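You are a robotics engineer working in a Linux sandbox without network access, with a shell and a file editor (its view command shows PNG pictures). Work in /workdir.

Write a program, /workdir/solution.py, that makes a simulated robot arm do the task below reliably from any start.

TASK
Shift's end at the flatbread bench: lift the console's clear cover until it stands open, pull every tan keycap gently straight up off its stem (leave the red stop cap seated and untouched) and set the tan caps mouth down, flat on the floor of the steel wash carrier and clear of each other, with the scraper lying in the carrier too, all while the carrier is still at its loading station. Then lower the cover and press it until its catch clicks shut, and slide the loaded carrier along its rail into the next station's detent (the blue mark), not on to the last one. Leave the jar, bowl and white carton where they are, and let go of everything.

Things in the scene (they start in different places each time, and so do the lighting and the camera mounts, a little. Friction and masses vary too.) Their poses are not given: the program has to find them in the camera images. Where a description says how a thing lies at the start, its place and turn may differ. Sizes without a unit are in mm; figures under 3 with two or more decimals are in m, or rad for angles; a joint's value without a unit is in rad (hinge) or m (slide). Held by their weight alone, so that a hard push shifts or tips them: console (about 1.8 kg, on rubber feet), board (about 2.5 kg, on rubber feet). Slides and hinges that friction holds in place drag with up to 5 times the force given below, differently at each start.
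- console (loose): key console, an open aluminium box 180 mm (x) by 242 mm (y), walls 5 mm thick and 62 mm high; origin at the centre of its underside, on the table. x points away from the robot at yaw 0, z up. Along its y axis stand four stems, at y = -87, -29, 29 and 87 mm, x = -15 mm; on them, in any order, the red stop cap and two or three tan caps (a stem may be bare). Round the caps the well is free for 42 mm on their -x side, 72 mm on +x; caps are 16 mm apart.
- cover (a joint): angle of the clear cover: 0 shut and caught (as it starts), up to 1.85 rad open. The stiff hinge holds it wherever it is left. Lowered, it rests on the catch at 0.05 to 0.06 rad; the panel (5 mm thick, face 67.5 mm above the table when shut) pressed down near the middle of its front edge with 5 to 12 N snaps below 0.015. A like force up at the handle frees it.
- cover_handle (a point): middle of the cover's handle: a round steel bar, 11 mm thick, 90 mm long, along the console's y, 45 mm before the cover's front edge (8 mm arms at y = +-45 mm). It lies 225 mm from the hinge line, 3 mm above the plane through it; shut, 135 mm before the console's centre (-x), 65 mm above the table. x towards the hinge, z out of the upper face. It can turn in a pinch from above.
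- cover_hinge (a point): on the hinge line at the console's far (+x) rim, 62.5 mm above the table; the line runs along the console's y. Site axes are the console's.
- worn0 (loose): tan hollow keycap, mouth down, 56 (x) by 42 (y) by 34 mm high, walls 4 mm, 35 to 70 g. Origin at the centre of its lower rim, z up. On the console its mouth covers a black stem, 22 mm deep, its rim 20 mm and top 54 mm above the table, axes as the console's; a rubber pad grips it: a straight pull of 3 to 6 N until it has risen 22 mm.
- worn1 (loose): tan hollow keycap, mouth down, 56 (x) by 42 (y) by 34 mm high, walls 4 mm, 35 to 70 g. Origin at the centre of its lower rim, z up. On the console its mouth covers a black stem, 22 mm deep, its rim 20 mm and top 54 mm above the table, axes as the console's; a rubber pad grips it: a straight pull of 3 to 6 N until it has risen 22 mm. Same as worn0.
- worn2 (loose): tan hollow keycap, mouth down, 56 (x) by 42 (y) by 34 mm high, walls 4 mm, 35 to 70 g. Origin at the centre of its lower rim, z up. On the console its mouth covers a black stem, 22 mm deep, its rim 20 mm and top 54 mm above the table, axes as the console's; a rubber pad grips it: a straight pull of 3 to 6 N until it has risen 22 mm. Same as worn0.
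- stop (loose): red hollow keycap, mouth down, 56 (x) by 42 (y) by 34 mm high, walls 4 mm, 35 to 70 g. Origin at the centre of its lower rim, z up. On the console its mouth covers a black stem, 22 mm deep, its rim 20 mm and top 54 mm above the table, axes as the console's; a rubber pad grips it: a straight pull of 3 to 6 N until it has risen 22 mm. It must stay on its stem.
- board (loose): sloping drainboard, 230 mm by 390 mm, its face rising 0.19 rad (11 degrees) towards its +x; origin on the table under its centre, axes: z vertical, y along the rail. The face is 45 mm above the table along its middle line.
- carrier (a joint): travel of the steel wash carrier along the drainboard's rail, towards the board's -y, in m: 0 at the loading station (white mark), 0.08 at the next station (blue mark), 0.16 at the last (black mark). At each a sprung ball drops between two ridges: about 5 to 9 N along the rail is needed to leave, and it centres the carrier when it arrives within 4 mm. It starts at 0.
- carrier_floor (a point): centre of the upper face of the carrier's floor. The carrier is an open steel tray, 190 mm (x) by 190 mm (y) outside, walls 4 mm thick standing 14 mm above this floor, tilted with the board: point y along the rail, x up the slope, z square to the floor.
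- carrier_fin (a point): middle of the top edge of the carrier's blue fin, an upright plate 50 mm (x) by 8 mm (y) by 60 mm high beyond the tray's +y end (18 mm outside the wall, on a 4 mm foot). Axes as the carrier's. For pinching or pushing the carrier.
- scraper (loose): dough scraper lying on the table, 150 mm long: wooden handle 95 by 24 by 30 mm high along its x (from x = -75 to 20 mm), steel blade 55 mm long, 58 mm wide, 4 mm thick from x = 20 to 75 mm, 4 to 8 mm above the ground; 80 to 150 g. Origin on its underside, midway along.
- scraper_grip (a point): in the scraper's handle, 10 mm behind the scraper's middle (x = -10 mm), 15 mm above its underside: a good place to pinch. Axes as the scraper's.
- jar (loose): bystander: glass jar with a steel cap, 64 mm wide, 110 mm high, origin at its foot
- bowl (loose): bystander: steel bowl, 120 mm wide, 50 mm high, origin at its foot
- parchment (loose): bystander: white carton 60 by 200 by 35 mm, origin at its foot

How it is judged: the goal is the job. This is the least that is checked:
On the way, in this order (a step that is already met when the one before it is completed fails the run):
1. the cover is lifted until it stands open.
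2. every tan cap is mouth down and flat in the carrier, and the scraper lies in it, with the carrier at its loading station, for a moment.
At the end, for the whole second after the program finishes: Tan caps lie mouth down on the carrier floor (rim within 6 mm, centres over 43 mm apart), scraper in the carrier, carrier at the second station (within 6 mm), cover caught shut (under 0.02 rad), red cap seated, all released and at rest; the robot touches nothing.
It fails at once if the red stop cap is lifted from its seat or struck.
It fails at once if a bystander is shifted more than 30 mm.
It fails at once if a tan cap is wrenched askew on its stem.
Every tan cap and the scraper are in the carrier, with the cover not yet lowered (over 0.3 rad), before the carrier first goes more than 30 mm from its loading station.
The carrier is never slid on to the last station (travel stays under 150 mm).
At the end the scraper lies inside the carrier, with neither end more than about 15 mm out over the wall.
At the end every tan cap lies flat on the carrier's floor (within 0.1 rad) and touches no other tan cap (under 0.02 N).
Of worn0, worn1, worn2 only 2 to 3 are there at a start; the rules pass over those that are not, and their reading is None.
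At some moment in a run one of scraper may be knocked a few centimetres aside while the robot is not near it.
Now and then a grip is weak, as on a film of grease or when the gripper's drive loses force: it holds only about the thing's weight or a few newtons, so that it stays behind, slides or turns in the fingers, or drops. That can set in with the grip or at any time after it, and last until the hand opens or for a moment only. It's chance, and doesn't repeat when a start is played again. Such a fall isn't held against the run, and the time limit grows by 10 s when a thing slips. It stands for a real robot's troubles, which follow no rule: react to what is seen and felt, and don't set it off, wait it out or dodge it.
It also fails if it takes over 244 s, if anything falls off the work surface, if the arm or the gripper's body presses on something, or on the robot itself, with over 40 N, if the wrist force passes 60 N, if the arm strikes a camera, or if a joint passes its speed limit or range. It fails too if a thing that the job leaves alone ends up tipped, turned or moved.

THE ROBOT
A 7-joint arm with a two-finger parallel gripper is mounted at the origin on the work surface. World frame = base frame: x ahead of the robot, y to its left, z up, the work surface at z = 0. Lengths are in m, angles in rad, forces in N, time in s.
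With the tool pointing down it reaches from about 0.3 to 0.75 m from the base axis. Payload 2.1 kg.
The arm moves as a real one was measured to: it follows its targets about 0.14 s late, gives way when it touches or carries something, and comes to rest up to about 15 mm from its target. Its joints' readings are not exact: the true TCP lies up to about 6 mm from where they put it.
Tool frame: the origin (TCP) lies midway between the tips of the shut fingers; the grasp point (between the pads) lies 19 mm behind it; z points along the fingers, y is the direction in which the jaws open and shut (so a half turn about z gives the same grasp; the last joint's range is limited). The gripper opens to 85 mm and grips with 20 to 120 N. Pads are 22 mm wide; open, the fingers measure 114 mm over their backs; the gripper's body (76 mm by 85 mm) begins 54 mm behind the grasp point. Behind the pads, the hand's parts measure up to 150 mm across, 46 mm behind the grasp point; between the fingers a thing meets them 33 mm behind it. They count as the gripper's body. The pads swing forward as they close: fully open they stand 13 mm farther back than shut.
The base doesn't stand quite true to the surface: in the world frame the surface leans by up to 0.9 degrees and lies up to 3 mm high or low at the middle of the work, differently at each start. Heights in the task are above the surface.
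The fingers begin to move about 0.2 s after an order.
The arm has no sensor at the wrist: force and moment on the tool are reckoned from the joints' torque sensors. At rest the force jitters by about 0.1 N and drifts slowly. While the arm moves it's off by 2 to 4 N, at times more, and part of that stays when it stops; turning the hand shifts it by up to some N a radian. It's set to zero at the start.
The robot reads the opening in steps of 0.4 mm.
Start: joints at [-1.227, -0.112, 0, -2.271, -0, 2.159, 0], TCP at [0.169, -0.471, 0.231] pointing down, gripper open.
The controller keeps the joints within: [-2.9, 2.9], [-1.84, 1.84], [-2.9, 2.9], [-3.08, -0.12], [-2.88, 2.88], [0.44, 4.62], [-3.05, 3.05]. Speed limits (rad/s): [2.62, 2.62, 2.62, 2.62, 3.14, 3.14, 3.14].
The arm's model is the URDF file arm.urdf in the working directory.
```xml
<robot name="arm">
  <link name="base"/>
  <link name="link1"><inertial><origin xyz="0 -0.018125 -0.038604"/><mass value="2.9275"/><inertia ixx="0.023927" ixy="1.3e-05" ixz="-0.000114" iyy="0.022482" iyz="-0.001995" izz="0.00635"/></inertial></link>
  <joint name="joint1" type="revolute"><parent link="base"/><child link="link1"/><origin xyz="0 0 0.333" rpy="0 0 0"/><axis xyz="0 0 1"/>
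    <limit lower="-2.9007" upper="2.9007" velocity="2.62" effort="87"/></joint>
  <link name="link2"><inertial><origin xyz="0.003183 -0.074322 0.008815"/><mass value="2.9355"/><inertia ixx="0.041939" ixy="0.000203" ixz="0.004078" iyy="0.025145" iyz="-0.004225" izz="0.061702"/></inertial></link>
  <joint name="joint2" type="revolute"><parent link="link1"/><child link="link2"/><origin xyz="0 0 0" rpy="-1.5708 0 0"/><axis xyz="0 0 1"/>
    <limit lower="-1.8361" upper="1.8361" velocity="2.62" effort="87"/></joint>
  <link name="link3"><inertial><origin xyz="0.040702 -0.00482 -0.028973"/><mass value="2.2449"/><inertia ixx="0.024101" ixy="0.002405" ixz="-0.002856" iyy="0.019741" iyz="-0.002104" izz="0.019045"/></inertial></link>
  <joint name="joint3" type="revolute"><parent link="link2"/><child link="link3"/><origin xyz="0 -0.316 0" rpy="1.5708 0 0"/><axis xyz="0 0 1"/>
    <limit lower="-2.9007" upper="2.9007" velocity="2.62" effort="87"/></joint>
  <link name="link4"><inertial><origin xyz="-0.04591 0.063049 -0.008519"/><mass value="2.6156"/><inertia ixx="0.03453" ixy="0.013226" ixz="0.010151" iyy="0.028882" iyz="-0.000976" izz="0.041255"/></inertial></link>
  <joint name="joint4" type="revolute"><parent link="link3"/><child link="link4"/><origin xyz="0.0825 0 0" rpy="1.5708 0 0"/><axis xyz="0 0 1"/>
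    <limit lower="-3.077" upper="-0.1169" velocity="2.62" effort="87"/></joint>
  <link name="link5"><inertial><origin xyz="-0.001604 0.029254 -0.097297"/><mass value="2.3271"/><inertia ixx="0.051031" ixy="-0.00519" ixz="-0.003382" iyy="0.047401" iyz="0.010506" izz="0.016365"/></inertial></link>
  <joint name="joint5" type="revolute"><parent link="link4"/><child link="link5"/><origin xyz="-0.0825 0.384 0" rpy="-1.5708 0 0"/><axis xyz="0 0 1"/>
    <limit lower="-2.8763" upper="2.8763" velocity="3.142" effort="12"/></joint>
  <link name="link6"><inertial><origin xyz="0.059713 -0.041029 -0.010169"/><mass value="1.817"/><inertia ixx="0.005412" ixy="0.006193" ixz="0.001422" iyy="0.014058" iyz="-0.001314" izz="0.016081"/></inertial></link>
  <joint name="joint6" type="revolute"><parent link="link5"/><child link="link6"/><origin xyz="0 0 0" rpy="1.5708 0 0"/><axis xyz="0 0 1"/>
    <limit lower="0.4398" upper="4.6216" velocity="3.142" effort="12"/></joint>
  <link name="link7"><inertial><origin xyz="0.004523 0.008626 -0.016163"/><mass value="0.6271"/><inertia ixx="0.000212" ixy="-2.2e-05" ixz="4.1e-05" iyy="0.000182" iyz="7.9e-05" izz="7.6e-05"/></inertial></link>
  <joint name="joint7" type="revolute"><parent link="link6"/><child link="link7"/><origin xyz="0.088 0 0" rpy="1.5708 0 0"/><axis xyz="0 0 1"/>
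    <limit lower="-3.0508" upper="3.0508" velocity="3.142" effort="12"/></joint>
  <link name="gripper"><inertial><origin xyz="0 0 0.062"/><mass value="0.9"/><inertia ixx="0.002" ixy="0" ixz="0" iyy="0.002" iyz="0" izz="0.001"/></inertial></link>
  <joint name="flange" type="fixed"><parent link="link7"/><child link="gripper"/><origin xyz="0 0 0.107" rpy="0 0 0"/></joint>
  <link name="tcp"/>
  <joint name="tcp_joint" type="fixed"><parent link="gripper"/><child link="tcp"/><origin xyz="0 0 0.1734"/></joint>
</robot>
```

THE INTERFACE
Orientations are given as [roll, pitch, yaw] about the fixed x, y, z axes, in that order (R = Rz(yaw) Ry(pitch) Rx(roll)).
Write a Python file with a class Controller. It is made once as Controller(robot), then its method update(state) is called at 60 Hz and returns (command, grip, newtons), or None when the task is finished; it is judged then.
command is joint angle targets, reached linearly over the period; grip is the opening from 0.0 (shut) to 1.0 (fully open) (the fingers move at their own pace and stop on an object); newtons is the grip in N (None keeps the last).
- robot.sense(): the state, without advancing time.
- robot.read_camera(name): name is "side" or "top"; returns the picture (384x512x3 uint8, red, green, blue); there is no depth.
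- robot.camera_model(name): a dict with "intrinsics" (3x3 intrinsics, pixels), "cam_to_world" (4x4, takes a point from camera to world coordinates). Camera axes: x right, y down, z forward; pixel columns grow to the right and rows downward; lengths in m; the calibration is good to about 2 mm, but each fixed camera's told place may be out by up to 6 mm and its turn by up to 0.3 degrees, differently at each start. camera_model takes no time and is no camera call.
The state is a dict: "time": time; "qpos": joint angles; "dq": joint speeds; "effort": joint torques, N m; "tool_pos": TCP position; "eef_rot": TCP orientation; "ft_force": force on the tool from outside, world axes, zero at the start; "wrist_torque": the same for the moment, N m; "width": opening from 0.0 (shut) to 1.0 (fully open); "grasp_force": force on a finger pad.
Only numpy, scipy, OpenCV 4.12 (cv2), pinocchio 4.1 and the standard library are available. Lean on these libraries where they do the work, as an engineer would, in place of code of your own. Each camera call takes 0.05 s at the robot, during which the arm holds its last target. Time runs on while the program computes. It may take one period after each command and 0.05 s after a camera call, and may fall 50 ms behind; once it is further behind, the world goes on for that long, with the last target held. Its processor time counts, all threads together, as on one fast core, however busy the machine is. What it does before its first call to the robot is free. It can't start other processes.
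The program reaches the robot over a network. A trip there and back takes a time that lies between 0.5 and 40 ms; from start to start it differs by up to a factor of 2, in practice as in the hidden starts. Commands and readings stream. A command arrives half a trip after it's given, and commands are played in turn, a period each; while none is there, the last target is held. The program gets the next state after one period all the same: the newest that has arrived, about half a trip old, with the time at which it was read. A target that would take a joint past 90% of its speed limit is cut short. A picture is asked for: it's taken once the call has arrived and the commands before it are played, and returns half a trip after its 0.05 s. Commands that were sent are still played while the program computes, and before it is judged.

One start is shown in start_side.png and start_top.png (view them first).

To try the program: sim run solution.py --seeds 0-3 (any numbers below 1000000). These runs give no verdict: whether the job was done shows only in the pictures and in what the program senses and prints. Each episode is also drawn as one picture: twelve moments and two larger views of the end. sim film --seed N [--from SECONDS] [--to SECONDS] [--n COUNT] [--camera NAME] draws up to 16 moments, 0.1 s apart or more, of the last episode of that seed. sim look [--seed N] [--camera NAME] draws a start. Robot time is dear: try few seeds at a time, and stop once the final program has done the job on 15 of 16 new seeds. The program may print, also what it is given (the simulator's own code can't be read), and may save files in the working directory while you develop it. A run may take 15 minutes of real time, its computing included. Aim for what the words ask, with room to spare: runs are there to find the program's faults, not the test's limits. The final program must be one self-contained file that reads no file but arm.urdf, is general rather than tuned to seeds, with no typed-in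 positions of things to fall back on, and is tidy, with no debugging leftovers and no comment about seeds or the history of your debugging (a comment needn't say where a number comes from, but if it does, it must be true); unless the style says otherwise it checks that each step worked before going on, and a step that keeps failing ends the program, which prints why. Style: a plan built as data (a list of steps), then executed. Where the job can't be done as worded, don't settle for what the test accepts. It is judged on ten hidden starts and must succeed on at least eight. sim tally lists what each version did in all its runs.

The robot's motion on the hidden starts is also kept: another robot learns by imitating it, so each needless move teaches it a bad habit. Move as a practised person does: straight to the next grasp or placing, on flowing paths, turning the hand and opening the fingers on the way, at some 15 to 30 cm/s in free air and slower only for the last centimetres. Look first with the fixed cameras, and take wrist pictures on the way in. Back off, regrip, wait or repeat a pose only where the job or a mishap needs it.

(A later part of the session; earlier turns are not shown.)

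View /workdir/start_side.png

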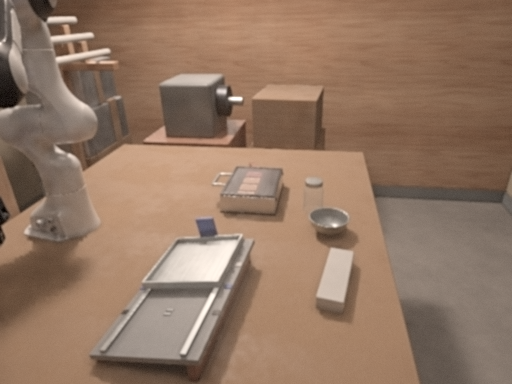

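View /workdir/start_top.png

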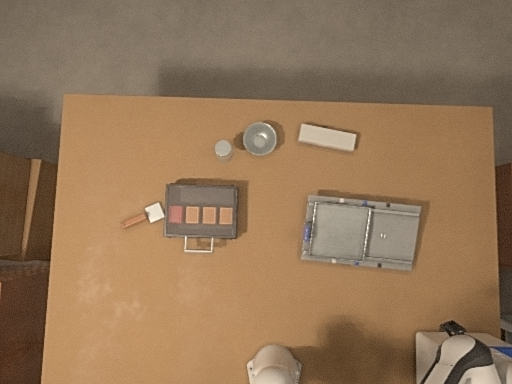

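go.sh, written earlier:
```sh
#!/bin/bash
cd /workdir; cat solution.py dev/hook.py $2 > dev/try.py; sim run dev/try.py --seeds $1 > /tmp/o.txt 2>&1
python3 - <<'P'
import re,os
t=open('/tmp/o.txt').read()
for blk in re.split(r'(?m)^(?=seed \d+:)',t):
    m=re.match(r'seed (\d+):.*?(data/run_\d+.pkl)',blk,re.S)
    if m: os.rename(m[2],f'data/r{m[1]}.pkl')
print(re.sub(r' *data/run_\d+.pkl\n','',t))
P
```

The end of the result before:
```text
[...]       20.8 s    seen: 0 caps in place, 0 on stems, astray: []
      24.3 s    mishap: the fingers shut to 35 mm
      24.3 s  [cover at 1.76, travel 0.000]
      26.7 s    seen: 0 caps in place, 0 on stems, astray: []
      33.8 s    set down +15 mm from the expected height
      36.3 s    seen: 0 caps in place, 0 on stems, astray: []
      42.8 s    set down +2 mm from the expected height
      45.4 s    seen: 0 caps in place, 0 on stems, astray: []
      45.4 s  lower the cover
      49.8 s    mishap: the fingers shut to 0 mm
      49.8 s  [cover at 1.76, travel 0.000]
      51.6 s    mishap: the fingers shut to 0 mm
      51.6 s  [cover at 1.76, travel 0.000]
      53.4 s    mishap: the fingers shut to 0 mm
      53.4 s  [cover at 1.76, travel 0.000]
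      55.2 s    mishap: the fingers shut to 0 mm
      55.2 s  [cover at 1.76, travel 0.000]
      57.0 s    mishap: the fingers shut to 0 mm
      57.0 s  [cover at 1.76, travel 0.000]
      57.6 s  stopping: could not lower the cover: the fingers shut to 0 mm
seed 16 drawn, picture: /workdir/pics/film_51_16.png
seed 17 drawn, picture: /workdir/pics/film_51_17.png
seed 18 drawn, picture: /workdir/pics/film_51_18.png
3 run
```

```bash
cd /workdir && wc -l solution.py && sed -n 1,520p solution.py
```

```bash
cd /workdir && sed -n 520,900p solution.py
```

```bash
cd /workdir && sed -n 900,1400p solution.py; cat dev/hook.py dev/fake.py dev/drop.py dev/go.sh dev/pics.py dev/pl.py
```

```text
1264 solution.py
"""Shift's end at the flatbread bench: empty the key console into the wash carrier.

The things are found in the fixed cameras, the job is laid out as a list of steps
(Controller.make_plan), and each step is checked by touch or by sight before the next begins.
Lengths are in m, angles in rad, forces in N.
"""
from collections import deque, namedtuple
from functools import partial
from itertools import product

import cv2
import numpy as np
import pinocchio as pin
from scipy.ndimage import convolve1d
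from scipy.optimize import minimize
from scipy.special import expit

cv2.setNumThreads(1)
DT = 1 / 60
UP = np.array([0.0, 0.0, 1.0])

# Shapes of the things, each in its own frame.
STEMS = [(-0.015, y) for y in (-0.087, -0.029, 0.029, 0.087)]
CAP_SEAT, CAP_TOP, PANEL_TOP = 0.020, 0.054, 0.0675
CAP_SIZES = {"down": (0.056, 0.042, 0.034), "up": (0.056, 0.042, 0.034),
             "side": (0.056, 0.034, 0.042), "end": (0.042, 0.034, 0.056)}
SCRAPER_CORNERS = [(-0.075, -0.012, 0), (-0.075, 0.012, 0), (0.075, -0.029, 0), (0.075, 0.029, 0)]
BAR_RADIUS = 0.0055
SLOPE = 0.19
TRAY_ON_FACE = (0, 0.08, 0.011)
TRAY_INSIDE = 0.091
FIN_TOP = (-0.006, 0.113, 0.06)
STATION = 0.08
JAW = 0.085

# How the job is done.
OPEN, AJAR = 1.65, 0.10                   # cover angles: standing open, just above the catch
CAP_LANE, SCRAPER_LANE = -0.036, 0.035    # on the carrier's x; caps that slide downhill end square on the wall
CAP_DEPTH = 0.027                         # of the fingertips below a cap's top
CAP_OPENING, CAP_RELEASE = 0.076, 0.066
FAST, BRISK, NEAR, SLOW = 0.27, 0.17, 0.07, 0.025
FINGER_SPEED, FINGER_DELAY = 0.075, 0.2
PRESS = 16.0
SPARE_REACH, SPARE_BEARING = 0.46, 1.2    # a spot beside the robot for turning a fallen cap over
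TRIES, ERRANDS = 5, 9


class Mishap(Exception):
    """A step did not work out."""


class GripLost(Mishap):
    """The held thing left the fingers."""


class GripWeak(Mishap):
    """The fingers stopped squeezing."""


# ---------------------------------------------------------------- geometry

def rot(axis, angle):
    return pin.exp3(np.eye(3)["xyz".index(axis)] * angle)


def turn(a, b):
    """Rotation vector, in world axes, that takes orientation a to b."""
    return pin.log3(b @ a.T)


class Frame:
    """A pose. Calling it takes local points to the world."""

    def __init__(self, p, R=np.eye(3)):
        self.p, self.R = np.array(p, float), R

    def __call__(self, points):
        return np.asarray(points, float) @ self.R.T + self.p

    def __mul__(self, other):
        return Frame(self(other.p), self.R @ other.R)

    def inverse(self):
        return Frame(-self.p @ self.R, self.R.T)

    def local(self, points):
        return (points - self.p) @ self.R

    def moved(self, x=0.0, y=0.0, z=0.0):
        return Frame(self((x, y, z)), self.R)

    def turned(self, axis, angle):
        return Frame(self.p, self.R @ rot(axis, angle))

    def shifted(self, world):
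        return Frame(self.p + world, self.R)

    def at_height(self, z):
        return Frame((*self.p[:2], z), self.R)


ORIGIN = Frame((0, 0, 0))


def within(frame, points, half_x, half_y):
    local = np.abs(frame.local(points))
    return (local[..., 0] < half_x) & (local[..., 1] < half_y)


def box(frame, x0, x1, y0, y1, z0, z1):
    """A box as (centre frame, half sizes)."""
    return frame.moved((x0 + x1) / 2, (y0 + y1) / 2, (z0 + z1) / 2), np.array([x1 - x0, y1 - y0, z1 - z0]) / 2


def walls(frame, half_x, half_y, thickness, height):
    return [box(frame.turned("z", k * np.pi / 2), a - thickness, a, -b, b, 0, height)
            for k, (a, b) in enumerate([(half_x, half_y), (half_y, half_x)] * 2)]


def face_of(board):
    return board.moved(z=0.045).turned("y", -SLOPE)


class Cap(namedtuple("Cap", "frame lie readings", defaults=((),))):
    """A tan cap lying 'down' or 'up' (its mouth), on its 'side' or on 'end'.

    The frame is under its middle, with x along the longer side of its footprint.
    readings: (misfit, cap) for each way of lying that was tried on the picture.
    """

    @property
    def size(self):
        return np.array(CAP_SIZES[self.lie])

    @property
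    def box(self):
        return self.frame.moved(z=self.size[2] / 2), self.size / 2

    @property
    def corners(self):
        centre, half = self.box
        return centre(half * list(product((-1, 1), repeat=3)))


def square_on(cap, frame, dx, dy):
    """Whether a cap stands mouth down at a frame, in line with it."""
    return cap.lie == "down" and within(frame, cap.frame.p, dx, dy) and abs(cap.frame.R[:, 0] @ frame.R[:, 1]) < 0.2


class Bench:
    """The console and the drainboard, where the top camera puts them."""

    def __init__(self, console, board, red_stem):
        self.console = console
        self.face = face_of(board)
        self.tray = self.face.moved(*TRAY_ON_FACE)
        self.seats = [console.moved(x, y, CAP_SEAT) for x, y in STEMS]
        self.stop_cap = self.seats[red_stem]
        self.surfaces = [(console.moved(z=0.005), 0.088, 0.119), (console.moved(-0.015, 0, CAP_SEAT), 0.025, 0.119),
                         (self.face, 0.115, 0.195), (self.tray, 0.1, 0.1)]
        self.ground = GRID.copy()
        for frame, half_x, half_y in self.surfaces:
            cells = within(frame, self.ground, half_x, half_y)
            self.ground[cells, 2] -= frame.local(self.ground[cells])[:, 2] / frame.R[2, 2]

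    def cover(self, angle):
        """The cover's frame, with its origin on the hinge line."""
        return self.console.moved(0.09, 0, 0.0625).turned("y", angle)

    def support(self, point):
        """A frame at a point of the ground, square to the surface there."""
        under = [frame for frame, half_x, half_y in self.surfaces if within(frame, point, half_x, half_y)]
        return Frame(point, under[-1].R if under else ORIGIN.R)

    def obstacles(self, cover_angle):
        return [*walls(self.console, 0.09, 0.121, 0.005, 0.062), *walls(self.tray, 0.095, 0.095, 0.004, 0.014),
                box(self.console, -0.043, 0.013, -0.108, 0.108, 0, CAP_TOP),
                box(self.cover(cover_angle), -0.18, 0, -0.121, 0.121, 0, 0.005),
                box(self.cover(cover_angle), -0.231, -0.18, -0.05, 0.05, -0.003, 0.009),
                box(self.face, -0.115, 0.115, -0.195, 0.195, -0.03, 0),
                box(self.tray.moved(*FIN_TOP), -0.025, 0.025, -0.004, 0.004, -0.06, 0)]


# ---------------------------------------------------------------- vision

CELL = 0.005
GRID = np.stack(np.meshgrid(np.arange(0.05, 0.9, CELL), np.arange(-0.65, 0.7, CELL), [0.0],
                            indexing="ij"), -1)[:, :, 0]
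RADIUS = np.hypot(GRID[..., 0], GRID[..., 1])
IN_REACH = (RADIUS > 0.25) & (RADIUS < 0.82) & ((GRID[..., 0] > 0.25) | (GRID[..., 1] > 0))


class View:
    """A picture, its colour features and its camera."""

    def __init__(self, pictures, camera):
        pose = np.array(camera["cam_to_world"])
        self.K, self.camera = np.array(camera["intrinsics"]), Frame(pose[:3, 3], pose[:3, :3])
        self.rgb = cv2.GaussianBlur(np.mean(pictures, 0, dtype=np.float32), (0, 0), 0.6)
        r, g, b = cv2.split(self.rgb + 4)
        self.light, self.tint, self.warm = r, r - b, np.log(r / b)
        self.grey = np.clip((0.5 - self.warm) / 0.25, 0, 1)
        # Two measures that are zero on the table, lit or shaded: wood is ruddier, tan caps more orange.
        table = GRID[::6, ::6][IN_REACH[::6, ::6]]
        tr, tg, tb = self.sample(self.rgb, table).T + 4
        self.ruddy = (r - g) - np.median((tr - tg) / np.maximum(tg - tb, 1)) * (g - b)
        self.orange = r - np.median(tr / tb) * b

    def project(self, points):
        rays = self.camera.local(points) @ self.K.T
        return rays[..., :2] / rays[..., 2:]

    def sample(self, image, points):
        uv = self.project(points).astype(np.float32)
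        values = cv2.remap(image, uv.reshape(-1, uv.shape[-2], 2), None, cv2.INTER_LINEAR,
                           borderMode=cv2.BORDER_REPLICATE)
        return values.reshape(uv.shape[:-1] + image.shape[2:])

    def contrast(self, image, probes):
        """Inside minus outside, for each edge of an outline."""
        inner, outer = self.sample(image, probes).mean(2)
        return inner - outer

    def sharpness(self, probes):
        """How much the colour changes across each edge of an outline."""
        inner, outer = self.sample(self.rgb, probes)
        return np.sqrt(np.linalg.norm(inner - outer, axis=-1)).mean(1)

    def hidden(self, point, blockers, radius):
        """Whether the line of sight to a point passes within a radius of any of the blockers."""
        sight = (point - self.camera.p) / np.linalg.norm(point - self.camera.p)
        return np.linalg.norm(np.cross(blockers - self.camera.p, sight), axis=1).min() < radius


def outline(x0, x1, y0, y1, z, gap, count=10):
    """Probe points `gap` inside and outside a rectangle, indexed [side, edge, point]."""
    u = np.linspace(0.12, 0.88, count)
    xs, ys = x0 + u * (x1 - x0), y0 + u * (y1 - y0)
    return np.array([[np.stack(np.broadcast_arrays(x, y, z), -1)
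                      for x, y in ((x0 - g, ys), (x1 + g, ys), (xs, y0 - g), (xs, y1 + g))]
                     for g in (-gap, gap)])


def cap_outline(size, z, gap, count=10):
    return outline(-size[0] / 2, size[0] / 2, -size[1] / 2, size[1] / 2, z, gap, count)


def templates(patches, yaws):
    """Zero-mean plan-view kernels, one per yaw, painted from (x0, x1, y0, y1, weight)."""
    half = int(np.hypot(*np.abs(patches)[:, :4].reshape(-1, 2, 2).max((0, 2))) / CELL) + 1
    gx, gy = np.mgrid[-half:half + 1, -half:half + 1] * CELL
    kernels = []
    for yaw in yaws:
        x, y = gx * np.cos(yaw) + gy * np.sin(yaw), gy * np.cos(yaw) - gx * np.sin(yaw)
        kernel = np.zeros(x.shape, np.float32)
        for x0, x1, y0, y1, weight in patches:
            kernel[(x > x0) & (x < x1) & (y > y0) & (y < y1)] = weight
        for part in (kernel > 0, kernel < 0):
            kernel[part] /= abs(kernel[part].sum())
        kernels.append(kernel)
    return kernels


def best_match(plan, kernels, handicap=0.0):
    """(yaw index, grid cell, score) of the best match of any of the kernels."""
    scores = np.array([cv2.filter2D(plan, -1, k, borderType=cv2.BORDER_REPLICATE) for k in kernels]) - handicap
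    k, i, j = np.unravel_index(scores.argmax(), scores.shape)
    return k, (i, j), scores[k, i, j]


def refine(score, frame, radius):
    """Slide and turn a frame in its own plane to the nearest maximum of score(frame)."""
    def nudged(v):
        return frame.moved(v[0], v[1]).turned("z", v[2] / radius)
    best = minimize(lambda v: -score(nudged(v)), np.zeros(3), method="Nelder-Mead", options=dict(
        initial_simplex=np.vstack([np.zeros(3), 0.003 * np.eye(3)]), xatol=3e-4, fatol=np.inf))
    return nudged(best.x), -best.fun


FACING = np.arange(-0.48, 0.49, 0.08)
HALF_ROUND = np.arange(16) * np.pi / 16
BOARD_KERNELS = templates([(-0.135, 0.135, -0.215, 0.215, -1), (-0.113, 0.113, -0.195, 0.195, 1)], FACING)
CONSOLE_KERNELS = templates([(-0.11, 0.11, -0.14, 0.14, -1), (-0.09, 0.09, -0.121, 0.121, 1),
                             (-0.045, 0.015, -0.11, 0.11, 0)], FACING)
WOOD_KERNELS = templates([(-0.062, 0.062, -0.03, 0.03, -1), (-0.047, 0.047, -0.012, 0.012, 1)], HALF_ROUND)
BLADE = outline(0.02, 0.075, -0.029, 0.029, 0.008, 0.004)
WOOD = outline(-0.075, 0.02, -0.012, 0.012, 0.022, 0.008)


def find_board(view):
    k, cell, fit = best_match(view.sample(view.grey, GRID + 0.045 * UP), BOARD_KERNELS)
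    if fit < 0.5:
        raise Mishap("the drainboard is not to be seen")
    board = Frame(GRID[cell], rot("z", FACING[k]))
    for gap in (0.008, 0.004):
        edge = outline(-0.115, 0.115, -0.195, 0.195, 0, gap, 24)
        board, _ = refine(lambda f: -view.contrast(view.tint, face_of(f)(edge)).mean(), board, 0.2)
    return board


def find_console(view, board):
    """The console's frame, the stem that bears the red cap and those that bear tan ones."""
    plan = view.sample(view.grey, GRID + 0.06 * UP)
    plan[within(board, GRID, 0.125, 0.205)] = 0
    k, cell, fit = best_match(plan, CONSOLE_KERNELS)
    if fit < 0.5:
        raise Mishap("the console is not to be seen")
    rim = outline(-0.09, 0.09, -0.121, 0.121, 0.065, 0.006, 16)
    console, _ = refine(lambda f: -view.contrast(view.tint, f(rim)).mean(), Frame(GRID[cell], rot("z", FACING[k])), 0.12)
    middles = console([cap_outline(CAP_SIZES["down"], CAP_TOP, 0.014)[0].reshape(-1, 3) + (x, y, 0) for x, y in STEMS])
    capped = np.flatnonzero(view.sample(view.warm, middles).mean(1) > 0.33)
    red = view.sample(view.ruddy, middles).mean(1).argmax()
    if len(capped) < 3 or red not in capped:
        raise Mishap("the caps are not to be made out")
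    tops = np.concatenate([cap_outline(CAP_SIZES["down"], CAP_TOP, 0.003) + (*STEMS[i], 0) for i in capped], 1)
    console, _ = refine(lambda f: view.contrast(view.light, f(tops)).mean(), console, 0.1)
    return console, red, [int(i) for i in capped if i != red]


class CapPatch:
    """The pixels round a spot, to be explained as a cap on some background."""
    SOFTNESS = np.array([0.5, 0.8])     # of edges in brightness and in colour, px

    def __init__(self, view, spot):
        self.view = view
        middle = view.project(spot((0, 0, 0.025)))
        offsets = np.mgrid[-14:15, -14:15].reshape(2, -1).T
        offsets = offsets[np.hypot(*offsets.T) < 14.5]
        self.pixels = np.clip(offsets + middle.round().astype(int), 0, np.array(view.rgb.shape[1::-1]) - 1)
        u, v = self.pixels.T
        self.values = view.rgb[v, u] @ (0.3, 0.59, 0.11), view.tint[v, u]
        around = np.arctan2(*offsets.T)[:, None] - np.arange(10) * np.pi / 5
        self.sectors = np.maximum(1 - np.abs(wrap(around)) * 5 / np.pi, 0)

    def cover(self, points):
        """How much of each pixel lies within the outline of some points, in brightness and in colour."""
        hull = cv2.convexHull(np.float32(self.view.project(points)))[:, 0]
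        edges = np.roll(hull, -1, 0) - hull
        normals = edges[:, ::-1] * (-1, 1) / np.hypot(*edges.T)[:, None]
        depth = (self.pixels @ normals.T - (hull * normals).sum(1)).min(1)
        return expit(depth / self.SOFTNESS[:, None])

    def misfit(self, cap):
        """What is left when each face in sight, and each sector of the background, has its best colour."""
        corners = cap.corners
        eye = cap.frame.local(self.view.camera.p)
        top, whole = self.cover(corners[1::2]), self.cover(corners)
        flank = np.minimum(self.cover(corners[4:] if eye[0] > 0 else corners[:4]), whole - top)
        faces = [top, flank, whole - top - flank]
        if cap.lie == "up":
            mouth = cap.frame(cap.frame.local(corners[1::2]) * (0.86, 0.81, 1))
            bottom = np.minimum(self.cover(mouth - 0.03 * cap.frame.R[:, 2]), self.cover(mouth))
            faces += [self.cover(mouth), bottom]
        total = 0.0
        for k, values in enumerate(self.values):
            shares = np.column_stack([face[k] for face in faces] + [self.sectors * (1 - whole[k])[:, None]])
            colours = np.linalg.solve(shares.T @ shares + 1e-3 * np.eye(shares.shape[1]), shares.T @ values)
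            total += np.abs(shares @ colours - values).mean()
        return total - 1.5 * self.view.sharpness(cap.frame(cap_outline(cap.size, cap.size[2], 0.0025, 6))).mean()

    def hollowness(self, cap):
        """How much darker than its rim the dark part of a cap's upper face is."""
        rings = [cap_outline(cap.size - (2 * gap, 2 * gap, 0), cap.size[2], 0)[0] for gap in np.arange(0.002, 0.017, 0.002)]
        profile = self.view.sample(self.view.light, cap.frame(rings)).mean(2)
        return np.sort(1 - profile[2:].min(0) / profile[:2].max(0))[2:].mean()

    def fit(self, cap):
        frame, value = refine(lambda f: -self.misfit(Cap(f, cap.lie)), cap.frame, 0.03)
        return -value, Cap(frame, cap.lie)


def fit_cap(view, spot):
    """The cap, lying whichever way, that best explains the picture round a spot."""
    patch, fits = CapPatch(view, spot), {}
    for lie in CAP_SIZES:
        guesses = sorted((Cap(spot.turned("z", yaw), lie) for yaw in HALF_ROUND[::2]), key=patch.misfit)
        fits[lie] = min(map(patch.fit, guesses[:2]), key=lambda f: f[0])
    best = min(fits.values(), key=lambda f: f[0])[1].frame
    for lie in CAP_SIZES:
        guesses = [Cap(best.turned("z", yaw).moved(y=y), lie) for yaw in (0, np.pi / 2) for y in (-0.004, 0, 0.004)]
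        fits[lie] = min(fits[lie], patch.fit(min(guesses, key=patch.misfit)), key=lambda f: f[0])
    view.dbg.append([round(float(f[0]), 1) for f in fits.values()] + [round(float(patch.hollowness(fits["up"][1])), 2)])
    if patch.hollowness(fits["up"][1]) < 0.17:
        fits["up"] = fits["down"][0] + 4, fits["down"][1]._replace(lie="up")
    return min(fits.values(), key=lambda f: f[0])[1]._replace(readings=list(fits.values()))


def find_caps(view, bench, scraper, most, expected=()):
    """The tan caps in sight with the cover open.

    Those that were left at the `expected` frames are sought first, there and a little downhill.
    """
    points = bench.ground + 0.03 * UP
    on_grey = within(bench.face, points, 0.11, 0.19) | within(bench.console, points, 0.085, 0.116)
    warm, tint, orange = (view.sample(image, points) for image in (view.warm, view.tint, view.orange))
    plan = np.clip(np.where(on_grey, np.minimum((warm - 0.22) / 0.2, (tint - 28) / 22), (orange - 10) / 22), 0, 1)
    plan[~IN_REACH | within(bench.stop_cap, points, 0.034, 0.029)] = 0
    if scraper is not None:
        plan[within(scraper.moved(x=-0.0275), points, 0.055, 0.02)] = 0
    caps, view.dbg = [], []

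    def add(cap):
        caps.append(cap)
        plan[within(cap.frame, points, *cap.size[:2] / 2 + 0.009)] = 0

    for frame in expected:
        near = within(frame, points, 0.07, 0.03)
        filled, start = max(((plan[near][within(f, points[near], 0.028, 0.015)].mean(), f)
                             for f in (frame.moved(x=-slid) for slid in np.arange(0, 0.031, 0.005))), key=lambda f: f[0])
        if filled > 0.65:
            cap = CapPatch(view, start).fit(Cap(start, "down"))[1]
            if square_on(cap, start, 0.015, 0.011):
                add(cap)
    while len(caps) < most:
        blobs = cv2.GaussianBlur(plan, (0, 0), 0.013 / CELL)
        cell = np.unravel_index(blobs.argmax(), blobs.shape)
        view.dbg.append(round(float(blobs[cell]), 2))
        if blobs[cell] < 0.5:
            break
        spot = bench.support(bench.ground[cell])
        add(fit_cap(view, spot))
        plan[within(spot, points, 0.015, 0.015)] = 0
    return caps


def find_scraper(view, bench, expected=None):
    """The scraper's frame, or None: a bar of wood, with the blade at one end."""
    points = bench.ground + 0.022 * UP
    on_board = within(bench.face, points, 0.107, 0.187)
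    plan = (1 - view.sample(view.grey, points)) * np.where(on_board, 1, np.clip(view.sample(view.ruddy, points) / 14, 0, 1))
    plan[~IN_REACH | within(bench.console.moved(x=-0.015), points, 0.04, 0.121)] = 0
    # On the grey board a cap matches half as well as the wood does.
    handicap = 0.33 * on_board
    if expected is not None:
        handicap = handicap - 0.15 * within(expected, points, 0.09, 0.06)
    k, cell, fit = best_match(np.float32(plan), WOOD_KERNELS, handicap)
    view.dbg = round(float(fit), 2)
    if fit < 0.24:
        return None
    bar = bench.support(bench.ground[cell])
    bar = bar.turned("z", HALF_ROUND[k] - np.arctan2(bar.R[1, 0], bar.R[0, 0]))
    wood = view.tint / 50 if on_board[cell] else view.ruddy / 12

    def score(frame):
        blade = view.sample(view.grey, frame(BLADE[0])).mean() * np.median(view.sharpness(frame(BLADE[:, 1:])))
        return view.contrast(wood, frame(WOOD)) @ (0.3, 0, 0.5, 0.5) + 0.1 * blade

    ends = [bar.turned("z", yaw).moved(x=0.0275) for yaw in (0, np.pi)]
    if expected is not None and on_board[cell]:
        ends = [end for end in ends if np.linalg.norm(end.p - expected.p) < 0.025] or ends
    return max((refine(score, end, 0.06) for end in ends), key=lambda f: f[1])[0]


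def find_travel(view, first_view, tray):
    """How far the carrier has gone: where its leading wall now looks as it did at first."""
    wall = np.stack(np.meshgrid(np.linspace(-0.08, 0.08, 17), [-0.095], np.linspace(-0.012, 0.018, 21)), -1)[0]
    travels = np.arange(-0.02, 0.18, 0.0005)
    before = first_view.sample(first_view.light, tray(wall)).mean(0)
    now = view.sample(view.light, tray(wall - travels[:, None, None, None] * (0, 1, 0))).mean(1)
    fits = cv2.matchTemplate(np.diff(now), np.diff(before)[None], cv2.TM_CCORR)
    return travels[fits.argmax()]


# ---------------------------------------------------------------- the hand

def setback(opening):
    """How far the fingertips stand behind the TCP at an opening."""
    return 0.013 * (max(opening - 0.012, 0) / (JAW - 0.012)) ** 2.2


def hand_on(frame):
    """Tool pose that points down a frame's z with the jaws along its x."""
    return frame.turned("z", -np.pi / 2).turned("x", np.pi)


def hand_points(opening):
    """Points on the surface of the fingers, gripper body and wrist, in the tool frame."""
    back = np.arange(0, 0.1, 0.006)
    outer = np.interp(back, [0.036, 0.05, 0.06, 0.09], opening / 2 + np.array([0.0145, 0.0325, 0.0325, 0.025]))
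    thick = np.interp(back, [0.036, 0.05], [0.011, 0.018])
    fingers = [np.c_[sx * thick, sy * (opening / 2 + u * (outer - opening / 2)), -back - setback(opening)]
               for sx, sy, u in product((-1, 0, 1), (-1, 1), (0, 0.5, 1))]
    around = np.linspace(0, 2 * np.pi, 24, endpoint=False)
    body = [np.c_[r * np.cos(around), r * np.sin(around), np.full(24, -z)]
            for z, r in [(z, 0.042) for z in np.arange(0.073, 0.17, 0.012)] + [(z, 0.05) for z in (0.18, 0.22, 0.26)]]
    return np.vstack(fingers + body)


def crowding(pose, opening, boxes, margin=0.009):
    """How badly the hand comes within a margin of any box; 0 if it is clear."""
    points, total = pose(hand_points(opening)), 0.0
    for centre, half in boxes:
        if np.linalg.norm(centre.p[:2] - pose.p[:2]) < np.linalg.norm(half) + 0.2:
            beyond = np.abs(centre.local(points)) - half
            distance = np.linalg.norm(np.maximum(beyond, 0), axis=1) + np.minimum(beyond.max(1), 0)
            total += np.sum(np.maximum(1 - distance / margin, 0) ** 2)
    return total


def coordinates(pose):
    """Position, lean from straight down, and a yaw that never winds the last joint past a half turn."""
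    axis = np.cross(-UP, pose.R[:, 2])
    lean = axis / np.sinc(np.arccos(np.clip(-pose.R[2, 2], -1, 1)) / np.pi)
    x_axis = pin.exp3(-lean) @ pose.R[:, 0]
    return np.r_[pose.p, lean[:2], bearing(pose) - wrap(bearing(pose) - np.arctan2(x_axis[1], x_axis[0]))]


def pose_at(c):
    return Frame(c[:3], pin.exp3(np.array([c[3], c[4], 0.0])) @ rot("z", c[5]) @ np.diag([1.0, -1, -1]))


def bearing(pose):
    return np.arctan2(pose.p[1], pose.p[0])


def wrap(angle):
    return (angle + np.pi) % (2 * np.pi) - np.pi


def wrist_angle(pose):
```

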